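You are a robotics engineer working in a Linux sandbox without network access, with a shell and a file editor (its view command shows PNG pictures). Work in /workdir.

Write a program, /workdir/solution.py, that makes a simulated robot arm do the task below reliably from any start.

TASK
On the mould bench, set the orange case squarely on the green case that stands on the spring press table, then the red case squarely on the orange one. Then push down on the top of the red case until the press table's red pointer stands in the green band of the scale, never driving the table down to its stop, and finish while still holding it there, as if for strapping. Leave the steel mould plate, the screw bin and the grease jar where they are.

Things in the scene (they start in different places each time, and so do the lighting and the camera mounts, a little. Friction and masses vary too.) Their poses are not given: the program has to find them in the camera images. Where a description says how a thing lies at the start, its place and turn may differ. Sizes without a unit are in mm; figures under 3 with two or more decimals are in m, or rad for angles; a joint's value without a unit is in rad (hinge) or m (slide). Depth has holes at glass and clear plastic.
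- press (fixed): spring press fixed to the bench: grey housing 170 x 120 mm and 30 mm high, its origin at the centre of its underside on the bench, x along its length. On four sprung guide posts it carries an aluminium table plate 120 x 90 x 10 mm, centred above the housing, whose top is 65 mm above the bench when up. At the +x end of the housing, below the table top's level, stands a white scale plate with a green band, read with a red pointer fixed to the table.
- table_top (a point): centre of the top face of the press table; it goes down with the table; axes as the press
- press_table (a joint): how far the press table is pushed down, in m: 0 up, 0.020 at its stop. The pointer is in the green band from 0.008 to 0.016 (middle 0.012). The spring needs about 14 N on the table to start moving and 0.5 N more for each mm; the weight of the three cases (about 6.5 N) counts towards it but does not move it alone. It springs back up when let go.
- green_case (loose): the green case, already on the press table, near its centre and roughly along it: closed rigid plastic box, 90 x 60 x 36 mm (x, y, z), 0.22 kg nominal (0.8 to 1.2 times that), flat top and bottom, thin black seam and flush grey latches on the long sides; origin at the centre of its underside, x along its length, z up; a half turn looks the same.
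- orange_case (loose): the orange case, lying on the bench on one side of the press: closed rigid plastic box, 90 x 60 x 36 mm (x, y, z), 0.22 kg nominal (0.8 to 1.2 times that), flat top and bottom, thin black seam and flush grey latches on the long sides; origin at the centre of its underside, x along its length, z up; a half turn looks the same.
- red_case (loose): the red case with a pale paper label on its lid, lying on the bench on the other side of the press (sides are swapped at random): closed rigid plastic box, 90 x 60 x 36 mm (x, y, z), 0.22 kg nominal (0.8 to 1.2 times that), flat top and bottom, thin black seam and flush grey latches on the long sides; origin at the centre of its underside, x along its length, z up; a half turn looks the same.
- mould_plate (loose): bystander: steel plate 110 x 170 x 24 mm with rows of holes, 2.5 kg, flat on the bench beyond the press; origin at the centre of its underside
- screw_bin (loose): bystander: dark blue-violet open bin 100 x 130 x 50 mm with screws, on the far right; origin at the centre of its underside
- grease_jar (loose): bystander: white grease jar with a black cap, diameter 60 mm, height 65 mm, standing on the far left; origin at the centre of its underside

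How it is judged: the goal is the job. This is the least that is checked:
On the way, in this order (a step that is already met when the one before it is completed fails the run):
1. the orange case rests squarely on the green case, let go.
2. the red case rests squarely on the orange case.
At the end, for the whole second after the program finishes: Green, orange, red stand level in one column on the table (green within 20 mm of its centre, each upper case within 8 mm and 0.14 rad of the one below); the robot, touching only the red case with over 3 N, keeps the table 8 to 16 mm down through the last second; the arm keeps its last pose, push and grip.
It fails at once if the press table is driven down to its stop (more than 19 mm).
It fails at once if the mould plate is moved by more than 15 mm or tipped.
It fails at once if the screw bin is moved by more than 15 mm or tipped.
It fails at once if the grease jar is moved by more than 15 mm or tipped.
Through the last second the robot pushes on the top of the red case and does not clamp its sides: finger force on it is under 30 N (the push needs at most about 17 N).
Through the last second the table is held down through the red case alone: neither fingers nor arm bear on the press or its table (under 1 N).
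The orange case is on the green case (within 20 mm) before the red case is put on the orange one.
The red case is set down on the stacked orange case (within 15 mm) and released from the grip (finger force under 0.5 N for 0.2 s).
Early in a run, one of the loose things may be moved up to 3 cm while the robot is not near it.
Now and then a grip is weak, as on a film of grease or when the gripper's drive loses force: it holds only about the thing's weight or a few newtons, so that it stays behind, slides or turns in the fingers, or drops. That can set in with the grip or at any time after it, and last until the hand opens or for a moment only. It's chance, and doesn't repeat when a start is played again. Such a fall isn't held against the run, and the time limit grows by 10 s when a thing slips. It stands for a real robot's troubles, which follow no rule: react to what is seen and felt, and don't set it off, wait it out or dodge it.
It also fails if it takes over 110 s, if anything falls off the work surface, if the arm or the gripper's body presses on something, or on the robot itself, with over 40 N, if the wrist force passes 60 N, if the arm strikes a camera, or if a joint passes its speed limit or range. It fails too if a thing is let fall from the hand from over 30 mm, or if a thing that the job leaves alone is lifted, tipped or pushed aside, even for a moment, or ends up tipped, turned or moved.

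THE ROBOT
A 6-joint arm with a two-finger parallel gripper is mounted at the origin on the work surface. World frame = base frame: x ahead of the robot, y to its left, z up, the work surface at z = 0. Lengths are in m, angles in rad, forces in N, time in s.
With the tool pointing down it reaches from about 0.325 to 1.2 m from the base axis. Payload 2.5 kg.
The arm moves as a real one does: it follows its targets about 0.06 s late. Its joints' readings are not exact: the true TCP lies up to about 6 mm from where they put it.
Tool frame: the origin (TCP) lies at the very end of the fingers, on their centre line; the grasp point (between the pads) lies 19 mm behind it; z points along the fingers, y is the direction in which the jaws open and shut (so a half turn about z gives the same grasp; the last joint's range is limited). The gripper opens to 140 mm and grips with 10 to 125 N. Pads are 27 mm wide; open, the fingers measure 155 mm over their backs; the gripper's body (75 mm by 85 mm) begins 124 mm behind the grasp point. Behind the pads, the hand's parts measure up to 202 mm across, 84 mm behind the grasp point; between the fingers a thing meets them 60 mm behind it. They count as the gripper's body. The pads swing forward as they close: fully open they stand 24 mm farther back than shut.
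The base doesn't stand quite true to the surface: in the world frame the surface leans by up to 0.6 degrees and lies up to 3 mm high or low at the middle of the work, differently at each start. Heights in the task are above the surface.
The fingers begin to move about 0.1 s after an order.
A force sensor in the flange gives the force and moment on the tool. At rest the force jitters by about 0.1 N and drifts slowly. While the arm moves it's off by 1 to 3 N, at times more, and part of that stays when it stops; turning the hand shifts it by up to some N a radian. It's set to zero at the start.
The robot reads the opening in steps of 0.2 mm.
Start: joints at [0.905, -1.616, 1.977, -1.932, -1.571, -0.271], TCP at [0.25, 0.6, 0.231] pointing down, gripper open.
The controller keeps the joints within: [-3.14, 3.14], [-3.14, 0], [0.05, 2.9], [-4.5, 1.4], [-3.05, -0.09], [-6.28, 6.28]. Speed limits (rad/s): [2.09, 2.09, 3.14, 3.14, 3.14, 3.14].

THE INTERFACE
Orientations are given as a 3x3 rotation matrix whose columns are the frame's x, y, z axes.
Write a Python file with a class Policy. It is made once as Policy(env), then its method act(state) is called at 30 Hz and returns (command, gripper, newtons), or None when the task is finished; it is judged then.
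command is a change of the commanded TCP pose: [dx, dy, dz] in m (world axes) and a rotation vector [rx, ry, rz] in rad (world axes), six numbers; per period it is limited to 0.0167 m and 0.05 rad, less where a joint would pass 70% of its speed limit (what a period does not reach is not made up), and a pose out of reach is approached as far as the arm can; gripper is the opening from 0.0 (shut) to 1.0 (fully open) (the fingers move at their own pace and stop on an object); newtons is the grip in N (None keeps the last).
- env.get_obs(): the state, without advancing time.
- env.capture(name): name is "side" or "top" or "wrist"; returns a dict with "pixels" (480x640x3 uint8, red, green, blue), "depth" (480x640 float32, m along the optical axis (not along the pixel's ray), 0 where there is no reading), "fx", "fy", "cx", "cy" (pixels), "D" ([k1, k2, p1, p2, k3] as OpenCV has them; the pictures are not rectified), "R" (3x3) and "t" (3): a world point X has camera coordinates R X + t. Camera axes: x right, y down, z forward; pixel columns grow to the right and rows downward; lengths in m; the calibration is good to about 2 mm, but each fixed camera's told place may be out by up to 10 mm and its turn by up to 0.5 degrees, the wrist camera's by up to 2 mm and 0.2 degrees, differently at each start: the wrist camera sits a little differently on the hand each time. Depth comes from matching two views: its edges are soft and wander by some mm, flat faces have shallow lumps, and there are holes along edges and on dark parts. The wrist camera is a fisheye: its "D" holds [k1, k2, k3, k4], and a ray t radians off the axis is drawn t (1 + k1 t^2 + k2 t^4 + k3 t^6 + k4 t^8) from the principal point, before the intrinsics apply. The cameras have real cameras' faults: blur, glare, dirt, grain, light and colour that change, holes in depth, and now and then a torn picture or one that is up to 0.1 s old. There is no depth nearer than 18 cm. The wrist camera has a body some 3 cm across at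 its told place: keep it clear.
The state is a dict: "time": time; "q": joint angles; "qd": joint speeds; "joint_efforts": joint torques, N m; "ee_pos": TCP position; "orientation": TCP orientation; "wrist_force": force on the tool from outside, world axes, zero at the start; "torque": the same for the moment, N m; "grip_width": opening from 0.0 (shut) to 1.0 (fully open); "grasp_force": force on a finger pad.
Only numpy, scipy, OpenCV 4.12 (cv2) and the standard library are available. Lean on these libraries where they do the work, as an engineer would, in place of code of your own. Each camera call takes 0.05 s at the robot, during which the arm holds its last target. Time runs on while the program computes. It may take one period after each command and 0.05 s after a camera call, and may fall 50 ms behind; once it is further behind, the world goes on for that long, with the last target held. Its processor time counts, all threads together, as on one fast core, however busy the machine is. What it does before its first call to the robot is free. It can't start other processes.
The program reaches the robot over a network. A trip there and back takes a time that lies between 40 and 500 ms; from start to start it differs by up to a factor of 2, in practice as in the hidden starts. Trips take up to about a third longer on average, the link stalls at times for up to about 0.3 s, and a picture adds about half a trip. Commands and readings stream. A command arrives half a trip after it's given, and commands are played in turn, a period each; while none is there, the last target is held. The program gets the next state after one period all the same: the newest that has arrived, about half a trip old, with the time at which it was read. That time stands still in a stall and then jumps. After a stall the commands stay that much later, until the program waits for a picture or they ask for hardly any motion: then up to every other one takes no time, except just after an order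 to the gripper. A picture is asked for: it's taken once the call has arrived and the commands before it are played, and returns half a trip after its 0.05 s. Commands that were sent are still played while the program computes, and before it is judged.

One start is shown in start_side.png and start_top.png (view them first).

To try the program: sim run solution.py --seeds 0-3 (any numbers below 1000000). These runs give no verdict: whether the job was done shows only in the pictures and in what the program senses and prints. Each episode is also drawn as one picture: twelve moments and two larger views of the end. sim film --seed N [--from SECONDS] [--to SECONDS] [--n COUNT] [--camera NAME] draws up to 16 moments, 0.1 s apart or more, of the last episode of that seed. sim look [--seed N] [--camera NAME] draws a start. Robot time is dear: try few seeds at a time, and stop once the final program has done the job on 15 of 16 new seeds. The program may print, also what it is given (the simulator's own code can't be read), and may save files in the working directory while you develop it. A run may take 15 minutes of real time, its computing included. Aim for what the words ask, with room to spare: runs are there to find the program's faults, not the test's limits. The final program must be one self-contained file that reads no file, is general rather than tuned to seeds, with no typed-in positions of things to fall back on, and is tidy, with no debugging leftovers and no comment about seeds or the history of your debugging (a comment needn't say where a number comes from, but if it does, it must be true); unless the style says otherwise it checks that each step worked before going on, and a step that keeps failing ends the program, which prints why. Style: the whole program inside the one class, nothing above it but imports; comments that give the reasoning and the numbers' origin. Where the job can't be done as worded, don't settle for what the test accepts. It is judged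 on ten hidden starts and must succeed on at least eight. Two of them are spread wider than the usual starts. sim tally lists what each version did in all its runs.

View /workdir/start_side.png

View /workdir/start_top.png

```bash
cd /workdir; ls -la; sim --help; sim run --help; sim film --help; sim look --help; nproc; python3 -c "import numpy,scipy,cv2;print(numpy.__version__,scipy.__version__,cv2.__version__)"
```

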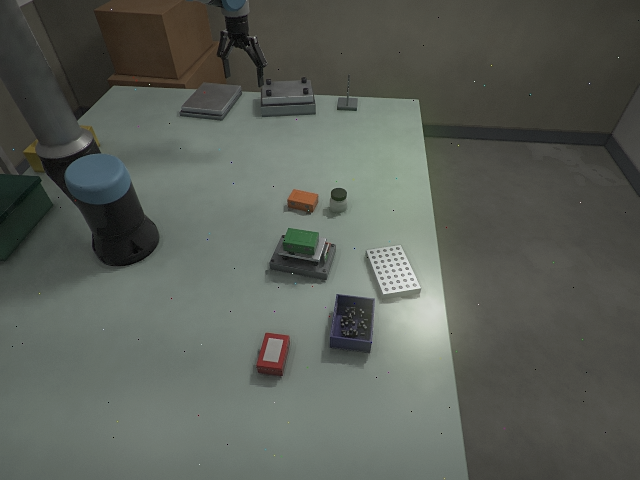

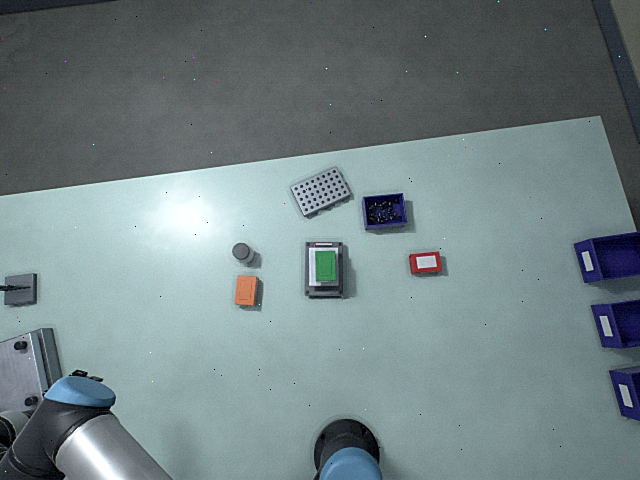

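```text
total 836
drwxr-xr-x  3 agent agent   4096 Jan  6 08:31 .
drwxr-xr-x 23 root  root    4096 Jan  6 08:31 ..
drwxr-xr-x  2 agent agent   4096 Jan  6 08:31 pics
-rw-r--r--  1 agent agent 345447 Jan  1  1970 start_side.png
-rw-r--r--  1 agent agent 493315 Jan  1  1970 start_top.png
usage: sim [-h] {run,look,film,tally} ...

positional arguments:
  {run,look,film,tally}

options:
  -h, --help            show this help message and exit
usage: sim run [-h] [--seeds SEEDS] [--film] program

positional arguments:
  program

options:
  -h, --help     show this help message and exit
  --seeds SEEDS
  --film
usage: sim film [-h] [--seed SEED] [--from START] [--to STOP] [--n N]
                [--camera CAMERA]

options:
  -h, --help       show this help message and exit
  --seed SEED
  --from START
  --to STOP
  --n N
  --camera CAMERA
usage: sim look [-h] [--seed SEED] [--camera CAMERA]

options:
  -h, --help       show this help message and exit
  --seed SEED
  --camera CAMERA
4
2.3.5 1.16.1 4.12.0
```

```bash
cd /workdir; sim look --seed 1 --camera wrist; sim look --seed 2 --camera top; sim look --seed 3 --camera top; sim look --seed 4 --camera top; ls pics; sim tally
cat > probe.py <<'E'
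import numpy as np, pickle, time
class Policy:
    def __init__(s, env):
        s.env=env; s.n=0
    def act(s, st):
        np.set_printoptions(precision=4,suppress=True)
        print(st)
        d={}
        for n in ("top","side","wrist"):
            c=s.env.capture(n); d[n]=c
            print(n,{k:v for k,v in c.items() if k not in("pixels","depth")}, s.env.get_obs()['time'])
        d['st']=st
        pickle.dump(d,open('/workdir/d0_%d.pkl'%int(time.time()*1000),'wb'))
        return None
E
sim run probe.py --seeds 0
```

```text
picture: /workdir/pics/look_1.png
picture: /workdir/pics/look_2.png
picture: /workdir/pics/look_3.png
picture: /workdir/pics/look_4.png
look_1.png
look_2.png
look_3.png
look_4.png
no runs yet
seed 0: ran (2.28 s)
  peaks (forces smoothed over 0.04 s; joint_speed as a share of its limit): {'wrist_N': 0.03, 'joint_speed': 0.0}
  printed:
    {'time': 0.0, 'q': array([ 0.905 , -1.6163,  1.9774, -1.9319, -1.5708, -0.271 ]), 'qd': array([ 0.0002, -0.0003, -0.0014, -0.0008, -0.0012,  0.    ]), 'joint_efforts': array([ -0.0087, -40.7986, -44.5668,  -4.2619,  -0.0091,   0.0044]), 'ee_pos': array([0.25  , 0.6   , 0.2312]), 'orientation': array([[ 0.3846,  0.9231, -0.    ],
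           [ 0.9231, -0.3846, -0.    ],
           [-0.    ,  0.    , -1.    ]]), 'wrist_force': array([0., 0., 0.]), 'torque': array([-0.0001, -0.0009,  0.0005]), 'grasp_force': 0.0, 'grip_width': 0.9998857142857142}
    top {'fx': 382.3, 'fy': 382.3, 'cx': 322.2, 'cy': 246.3, 'D': array([0., 0., 0., 0., 0.]), 'R': array([[-0.0101, -0.9999, -0.0041],
           [-0.9833,  0.0107, -0.1819],
           [ 0.1819,  0.0022, -0.9833]]), 't': array([-0.0115,  0.602 ,  1.104 ])} 0.2333
    side {'fx': 413.08666666666664, 'fy': 413.08666666666664, 'cx': 319.5, 'cy': 239.5, 'D': array([-0.,  0.,  0.,  0.,  0.]), 'R': array([[ 0.9925,  0.1219,  0.004 ],
           [ 0.0888, -0.6997, -0.7089],
           [-0.0837,  0.7039, -0.7053]]), 't': array([-0.5897, -0.0138,  1.2455])} 0.575
    wrist {'fx': 152.5, 'fy': 152.2, 'cx': 320.5, 'cy': 237.15, 'D': array([ 0.1013, -0.0175,  0.    ,  0.    ]), 'R': array([[ 0.9231, -0.3845,  0.0006],
           [-0.3736, -0.8965,  0.2381],
           [-0.091 , -0.22  , -0.9712]]), 't': array([0.0163, 0.6001, 0.6161])} 0.9
1 run
```

```bash
cd /workdir; ls . pics; python3 -c "
import cv2,numpy as np
a=[cv2.imread(f'pics/look_{i}.png') for i in (1,2,3,4)]
print([x.shape for x in a])
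cv2.imwrite('m.png',np.vstack([np.hstack(a[:2]),np.hstack(a[2:])]))
import pickle,glob
d=pickle.load(open(glob.glob('d0_*')[0],'rb'))
r=[]
for n in ('top','side','wrist'):
    c=d[n]; dd=cv2.applyColorMap(np.clip(c['depth']/1.8*255,0,255).astype('u1'),cv2.COLORMAP_TURBO)
    r.append(np.hstack([c['pixels'][...,::-1],dd]))
cv2.imwrite('m2.png',np.vstack(r))
c=d['wrist'];st=d['st'];print(st['orientation'].T@(-c['R'].T@c['t']-st['ee_pos']), st['orientation'].T@c['R'].T)
for n in ('top','side'): c=d[n];print(-c['R'].T@c['t'])
"
```

View /workdir/m.png

View /workdir/m2.png

```text
.:
d0_1799224390603.pkl
pics
probe.py
start_side.png
start_top.png

pics:
look_1.png
look_2.png
look_3.png
look_4.png
[(480, 640, 3), (480, 640, 3), (480, 640, 3), (480, 640, 3)]
[ 0.07947897 -0.01671943 -0.22435855] [[ 1.06864465e-04 -9.71249701e-01 -2.38063032e-01]
 [ 9.99999793e-01 -4.73478227e-05  6.42061054e-04]
 [-6.34873373e-04 -2.38063051e-01  9.71249495e-01]]
[ 0.39101818 -0.02040475  1.19498155]
[ 0.69066308 -0.81446271  0.87102704]
```

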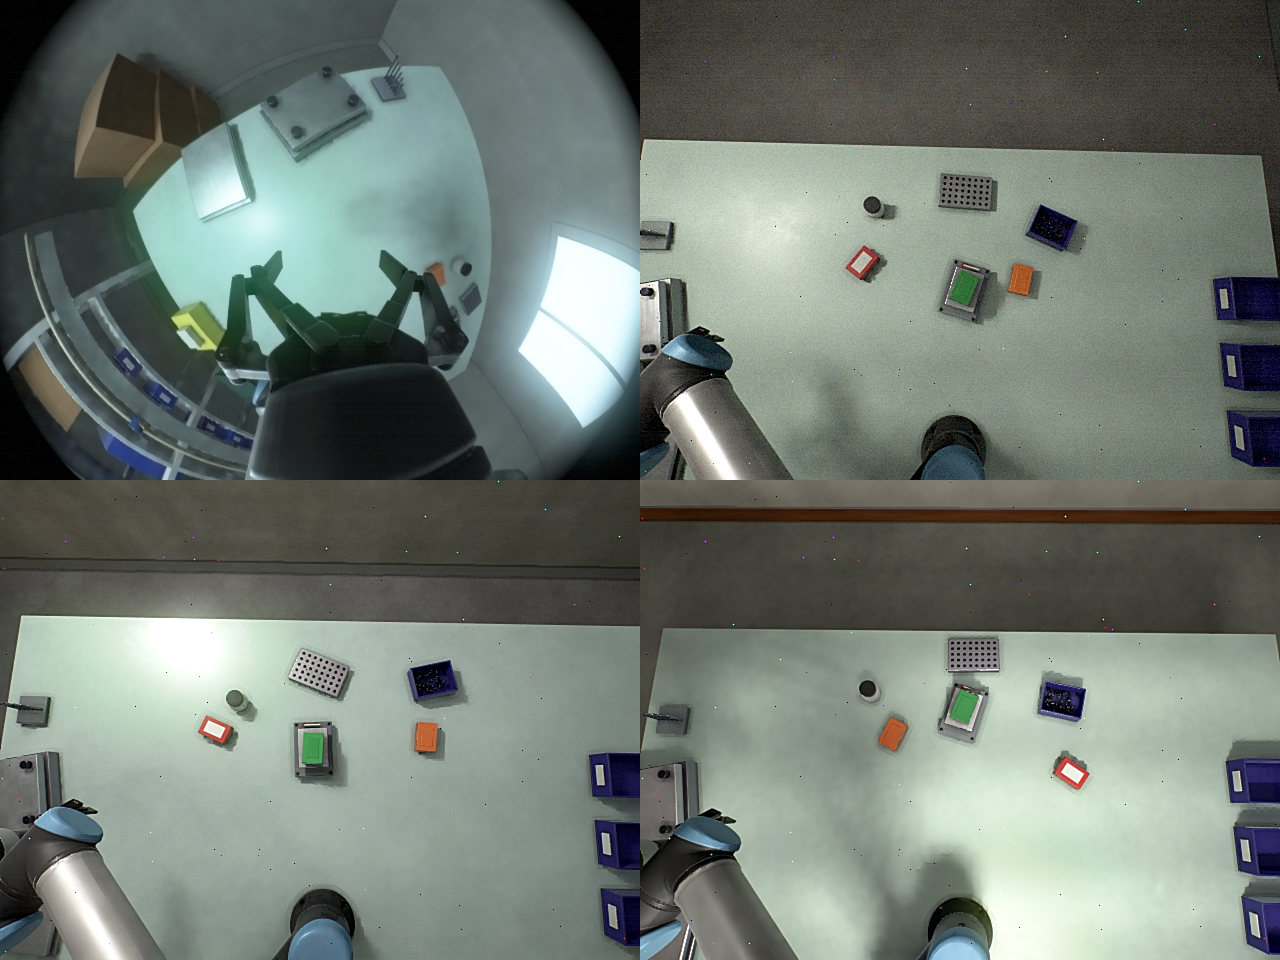

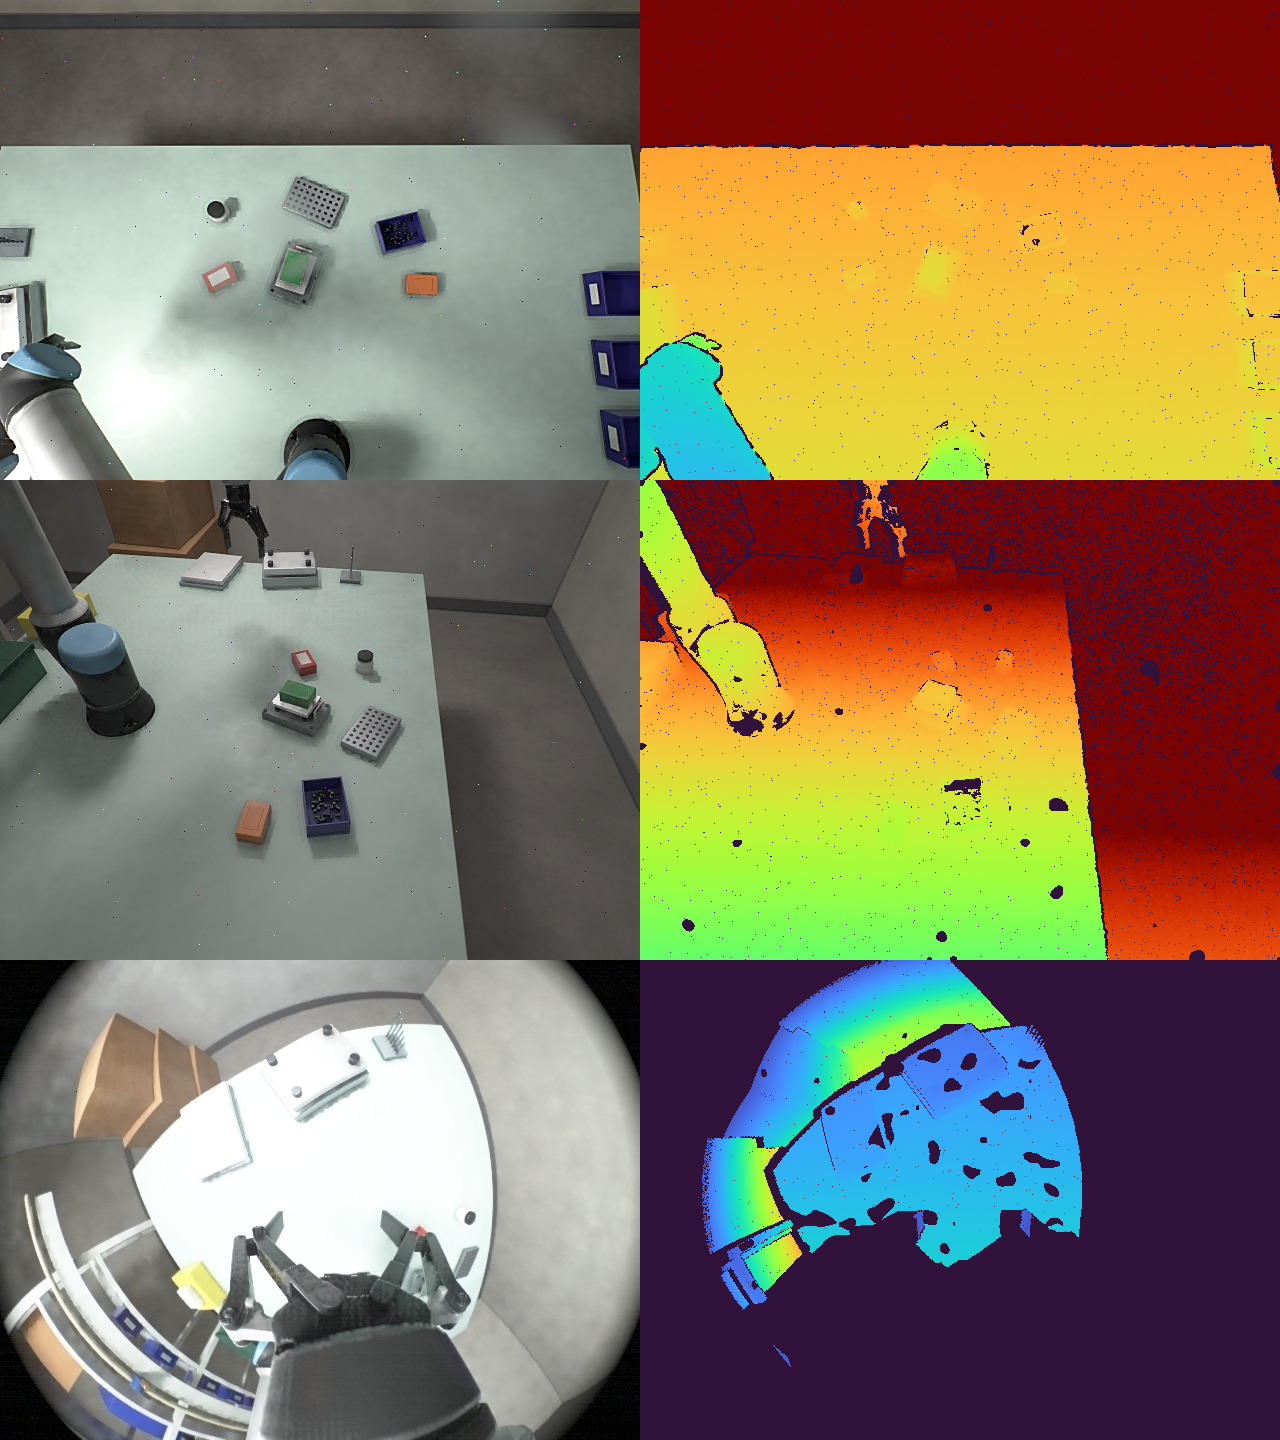

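```bash
cd /workdir; mkdir -p data; cat > probe.py <<'E'
import numpy as np, pickle, time, cv2
from scipy.spatial.transform import Rotation as Rot
class Policy:
    def __init__(s, env):
        s.env=env; s.g=s.run(); s.grip=1.0; s.log=[]; s.pics=[]; s.p=None
    def act(s, st):
        s.st=st
        if s.p is None: s.p=np.array(st['ee_pos']); s.R=np.array(st['orientation'])
        try: c=next(s.g)
        except StopIteration:
            pickle.dump((s.log,s.pics),open('/workdir/data/p_%d.pkl'%int(time.time()),'wb')); return None
        s.log.append((dict(st),s.p.copy(),s.grip))
        return c,s.grip,40
    def down(s,y): return np.array([[np.cos(y),np.sin(y),0],[np.sin(y),-np.cos(y),0],[0,0,-1]])
    def wait(s,n):
        for _ in range(n): yield np.zeros(6)
    def move(s,p,y,v=0.35):
        R=s.down(y); d=np.array(p)-s.p; r=Rot.from_matrix(R@s.R.T).as_rotvec()
        n=int(max(np.linalg.norm(d)*1.57/v,np.linalg.norm(r)*1.57/1.1,0.5)*30)
        for k in np.diff((1-np.cos(np.linspace(0,np.pi,n+1)))/2):
            s.p=s.p+d*k
            yield np.r_[d,r]*k
        s.R=R
    def cap(s,tag,names=('wrist',)):
        yield from s.wait(8)
        for n in names:
            c=s.env.capture(n); s.pics.append((tag,n,c,s.env.get_obs(),s.p.copy(),s.R.copy()))
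        return c
    def find(s,c):
        v,u=np.mgrid[:480,:640]; z=c['depth']
        P=(np.dstack([(u-c['cx'])/c['fx']*z,(v-c['cy'])/c['fy']*z,z])-c['t'])@c['R']
        h=cv2.cvtColor(c['pixels'],cv2.COLOR_RGB2HSV).astype(int); H,S=h[...,0],h[...,1]
        ws=(P[...,0]>.3)&(P[...,0]<.9)&(abs(P[...,1])<.55)&(z>0)&(P[...,2]<.13)
        out={}
        for n,m,zz in (('r',((H>168)|(H<5))&(S>70),.036),('o',(H>=6)&(H<22)&(S>90),.036),('g',(H>45)&(H<85)&(S>75)&(P[...,2]>.06),.101)):
            m=cv2.morphologyEx((m&ws).astype('u1'),cv2.MORPH_CLOSE,np.ones((3,3)))
            k,l,st,_=cv2.connectedComponentsWithStats(m); m=l==1+np.argmax(st[1:,4])
            d=np.c_[(u[m]-c['cx'])/c['fx'],(v[m]-c['cy'])/c['fy'],np.ones(m.sum())]@c['R']; o=-c['R'].T@c['t']
            Q=o+d*((zz-.008-o[2])/d[:,2:])
            (x,y),(a,b),an=cv2.minAreaRect(Q[:,:2].astype('f4')); an=np.radians(an)+(np.pi/2 if b>a else 0)
            out[n]=(x,y,(an+np.pi/2)%np.pi-np.pi/2); print(n,np.round(out[n],3),round(a,3),round(b,3))
        return out
    def run(s):
        c=yield from s.cap('start',('side','top'))
        o=s.find(c); gx,gy,ga=o['g']; ge=np.array([np.cos(ga),np.sin(ga),0])
        for k,n in enumerate('or'):
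            x,y,a=o[n]; e=np.array([np.cos(a),np.sin(a),0]); top=.101+.036*k
            s.grip=1.0
            yield from s.move([x,y,.22],a)
            yield from s.move(np.array([x,y,.08])-.04*e,a); yield from s.cap(n+'_look')
            s.grip=.7
            yield from s.move([x,y,.07],a); yield from s.cap(n+'_look2')
            yield from s.move([x,y,.008],a); yield from s.wait(10)
            s.grip=0; yield from s.wait(40); yield from s.cap(n+'_grip')
            yield from s.move([x,y,top+.04],a); yield from s.cap(n+'_lift')
            yield from s.move(np.array([gx,gy,top+.04])-.1*ge,ga); yield from s.cap(n+'_view',('side','wrist'))
            yield from s.move([gx,gy,top+.025],ga); yield from s.cap(n+'_over')
            yield from s.move([gx,gy,top+.001],ga,.02); yield from s.wait(20)
            s.grip=.7; yield from s.wait(30)
            yield from s.move(np.array([gx,gy,top+.07]),ga); yield from s.cap(n+'_after')
            yield from s.move(np.array([gx,gy,top+.07])-.05*ge,ga); yield from s.cap(n+'_after2')
            yield from s.move([gx,gy,.22],ga)
        s.grip=.1; yield from s.wait(30)
        yield from s.move([gx,gy,.185],ga); yield from s.cap('prepush')
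        yield from s.move([gx,gy,.161],ga,.015); yield from s.wait(30); yield from s.cap('push',('side','top','wrist'))
E
sim run probe.py --seeds 0-2; ls data pics
```

```text
seed 0: ran (47.9 s, 0.06 s of it while the program computed)
  peaks (forces smoothed over 0.04 s; joint_speed as a share of its limit): {'wrist_N': 14.24, 'joint_speed': 0.55}
  printed:
    r [ 0.516  0.3   -1.089] 0.057 0.089
    o [ 0.487 -0.318  1.56 ] 0.1 0.061
    g [ 0.534  0.066 -0.279] 0.058 0.089
seed 1: ran (50.43 s, 0.05 s of it while the program computed)
  peaks (forces smoothed over 0.04 s; joint_speed as a share of its limit): {'wrist_N': 14.48, 'joint_speed': 0.48}
  printed:
    r [ 0.444 -0.359  0.679] 0.092 0.067
    o [ 0.561  0.286 -1.52 ] 0.063 0.091
    g [ 0.602 -0.037  0.295] 0.093 0.061
seed 2: stopped at 25.07 s: the force at the wrist passed 60 N (25.07 s)
  peaks (forces smoothed over 0.04 s; joint_speed as a share of its limit): {'wrist_N': 70.48, 'joint_speed': 0.42}
  printed:
    r [ 0.554  0.296 -0.64 ] 0.067 0.093
    o [ 0.508 -0.201 -0.209] 0.066 0.094
    g [ 0.473 -0.022 -0.395] 0.062 0.092
seed 0 drawn, picture: /workdir/pics/film_4_0.png
seed 1 drawn, picture: /workdir/pics/film_4_1.png
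seed 2 drawn, picture: /workdir/pics/film_4_2.png
3 run
data:
p_1799224507.pkl
p_1799224509.pkl

pics:
film_4_0.png
film_4_1.png
film_4_2.png
look_1.png
look_2.png
look_3.png
look_4.png
```

View /workdir/pics/film_4_2.png

```bash
cd /workdir; python3 -c "
import cv2,numpy as np,pickle,glob
for i,f in enumerate(sorted(glob.glob('data/p_*'))):
    log,pics=pickle.load(open(f,'rb'))
    T=[]
    for tag,n,c,st,p,R in pics:
        if n!='wrist': continue
        im=c['pixels'][130:370,200:440,::-1]; d=c['depth'][130:370,200:440]
        dd=cv2.applyColorMap(np.clip((d-.15)/.25*255,0,255).astype('u1'),cv2.COLORMAP_TURBO)
        t=cv2.resize(np.hstack([im,dd]),None,fx=1.3,fy=1.3); cv2.putText(t,tag,(5,20),0,.7,(255,0,255),2); T.append(t)
        print(tag,np.round((st['ee_pos']-p)*1e3,1),np.round(st['wrist_force'],1),round(st['grip_width']*140,1),round(st['grasp_force'],1),round(st['time'],2))
    cv2.imwrite(f'w{i}.png',np.vstack([np.hstack(T[j:j+3]) for j in range(0,18,3)]))
"; python3 -c "import matplotlib"
```

View /workdir/w0.png

View /workdir/w1.png

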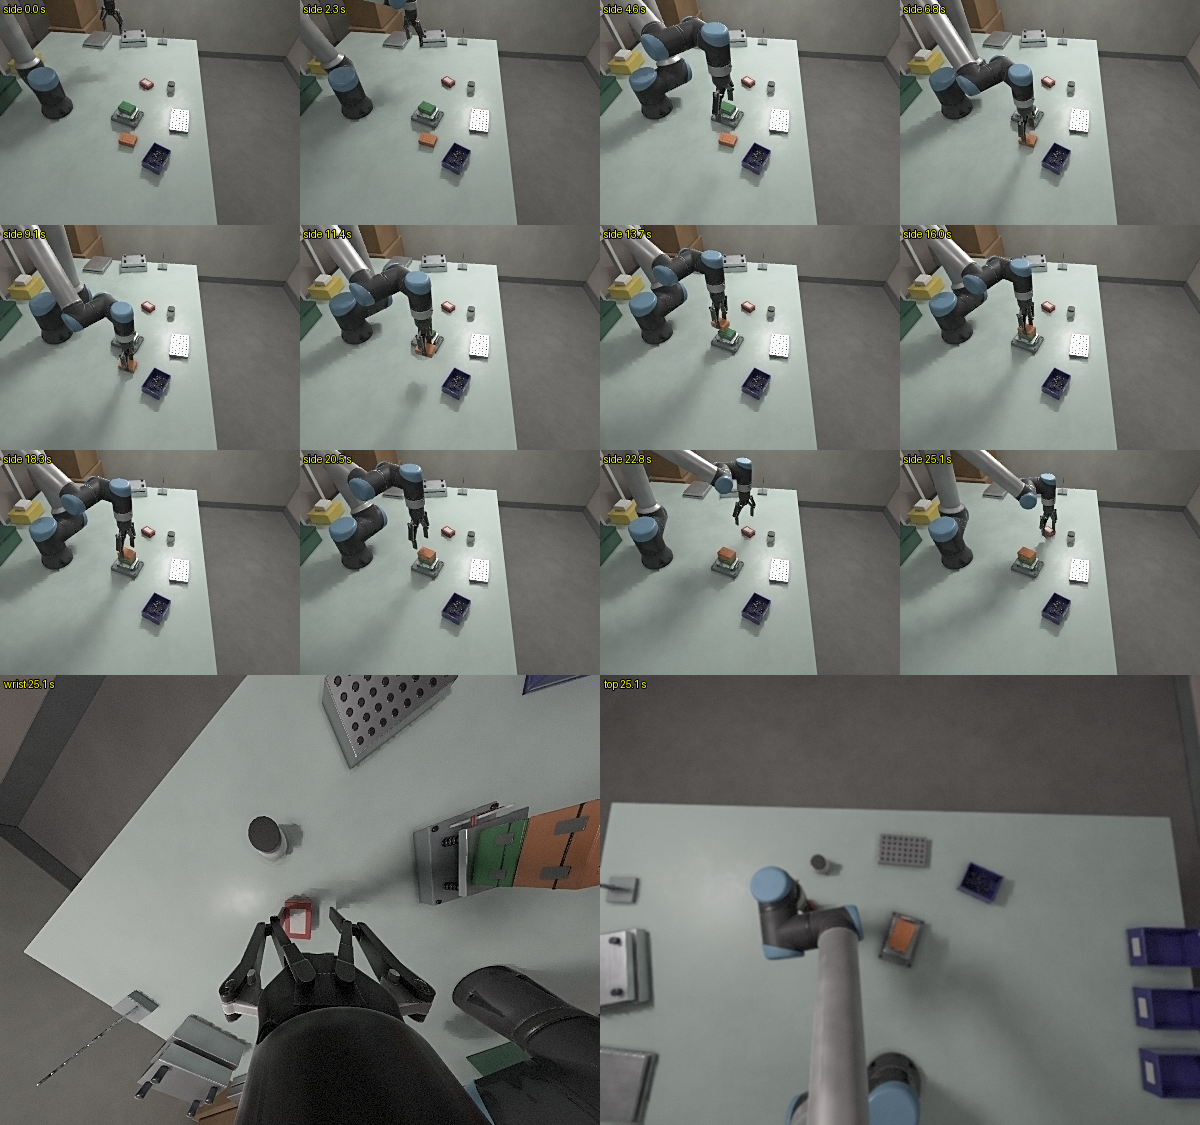

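```text
o_look [ 0.  0. -0.] [-8.9  7.7  0.3] 140.0 0.0 6.21
o_look2 [-0.  0. -0.] [-8.6  7.2 -0.1] 98.0 0.0 7.39
o_grip [0.4 0.1 0.4] [-8.1  8.2  4.7] 58.9 40.8 10.28
o_lift [-0.2 -0.  -0.2] [-7.7  7.3 -2.3] 58.9 40.3 11.56
o_view [-0.2  0.1 -0.2] [-4.6 -0.2 -2.6] 58.9 40.4 15.28
o_over [-0.2  0.1 -0.2] [-5.2 -0.8 -1.9] 58.9 40.3 16.5
o_after [ 0. -0.  0.] [-4.  -0.8 -0.4] 98.0 0.0 21.23
o_after2 [-0. -0. -0.] [-3.9 -0.3  0.3] 98.0 0.0 22.48
r_look [-0. -0.  0.] [-1.8 -0.1  0.4] 140.0 0.0 25.9
r_look2 [-0.  0. -0.] [-2.5 -1.4  0.1] 98.0 0.0 27.13
r_grip [ 0.2 -0.4  0.3] [-2.3 -1.   4.4] 58.7 41.9 30.02
r_lift [-0.1  0.1 -0.2] [-2.6 -0.9 -1.7] 58.0 49.3 31.48
r_view [-0.1  0.1 -0.2] [-4.8 -1.3 -1.4] 58.0 49.4 33.97
r_over [-0.2  0.1 -0.2] [-4.2 -0.7 -1.2] 58.0 49.4 35.17
r_after [ 0. -0.  0.] [-4.5 -0.3 -0.4] 98.0 0.0 39.85
r_after2 [0. 0. 0.] [-3.8 -0.4 -0.3] 98.0 0.0 41.12
prepush [-0. -0. -0.] [-3.6 -0.7 -0.1] 13.9 0.0 43.85
push [ 0.5 -0.2  0.8] [-9.5 -0.3 14.3] 13.9 6.8 48.95
o_look [-0.  0. -0.] [-3.5  0.8 -0.5] 140.0 0.0 6.3
o_look2 [-0.  0.  0.] [-3.7  0.2 -0.4] 98.0 0.0 7.42
o_grip [ 0.4 -0.4  0.4] [-3.1  0.2  5.8] 58.9 40.5 10.2
o_lift [-0.1  0.2 -0.2] [-4.4 -0.2 -3.4] 58.9 40.0 11.38
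o_view [-0.2  0.1 -0.2] [ 6.3 -9.4 -2.4] 58.9 40.0 14.9
o_over [-0.2  0.1 -0.2] [ 6.8 -8.  -2.8] 58.9 40.0 16.0
o_after [-0.  0.  0.] [ 7.6 -9.  -0.5] 98.0 0.0 20.65
o_after2 [0. 0. 0.] [ 7.5 -8.5 -0.7] 98.0 0.0 21.74
r_look [-0.  0. -0.] [  2.8 -14.    0. ] 140.0 0.0 24.7
r_look2 [ 0. -0.  0.] [  3.1 -14.5   0.4] 98.0 0.0 25.82
r_grip [0.1 0.  0.1] [  3.9 -14.5   0.6] 59.9 5.8 28.75
r_lift [0. 0. 0.] [  3.5 -14.4  -0.3] 0.0 0.0 30.08
r_view [0. 0. 0.] [ 6.9 -8.4  0.3] 0.0 0.0 32.23
r_over [-0.  0. -0.] [ 6.8 -8.1  0.4] 0.0 0.0 33.33
r_after [0. 0. 0.] [ 6.5 -9.1  0.1] 98.0 0.0 37.98
r_after2 [-0.  0.  0.] [ 7.7 -8.9 -0.3] 98.0 0.0 39.08
prepush [-0.  0.  0.] [ 6.8 -8.3 -0.4] 13.9 0.0 41.71
push [-0.  0.  0.] [ 6.4 -8.9 -0.2] 13.9 0.0 46.46
Traceback (most recent call last):
  File "<string>", line 1, in <module>
    import matplotlib
ModuleNotFoundError: No module named 'matplotlib'
```

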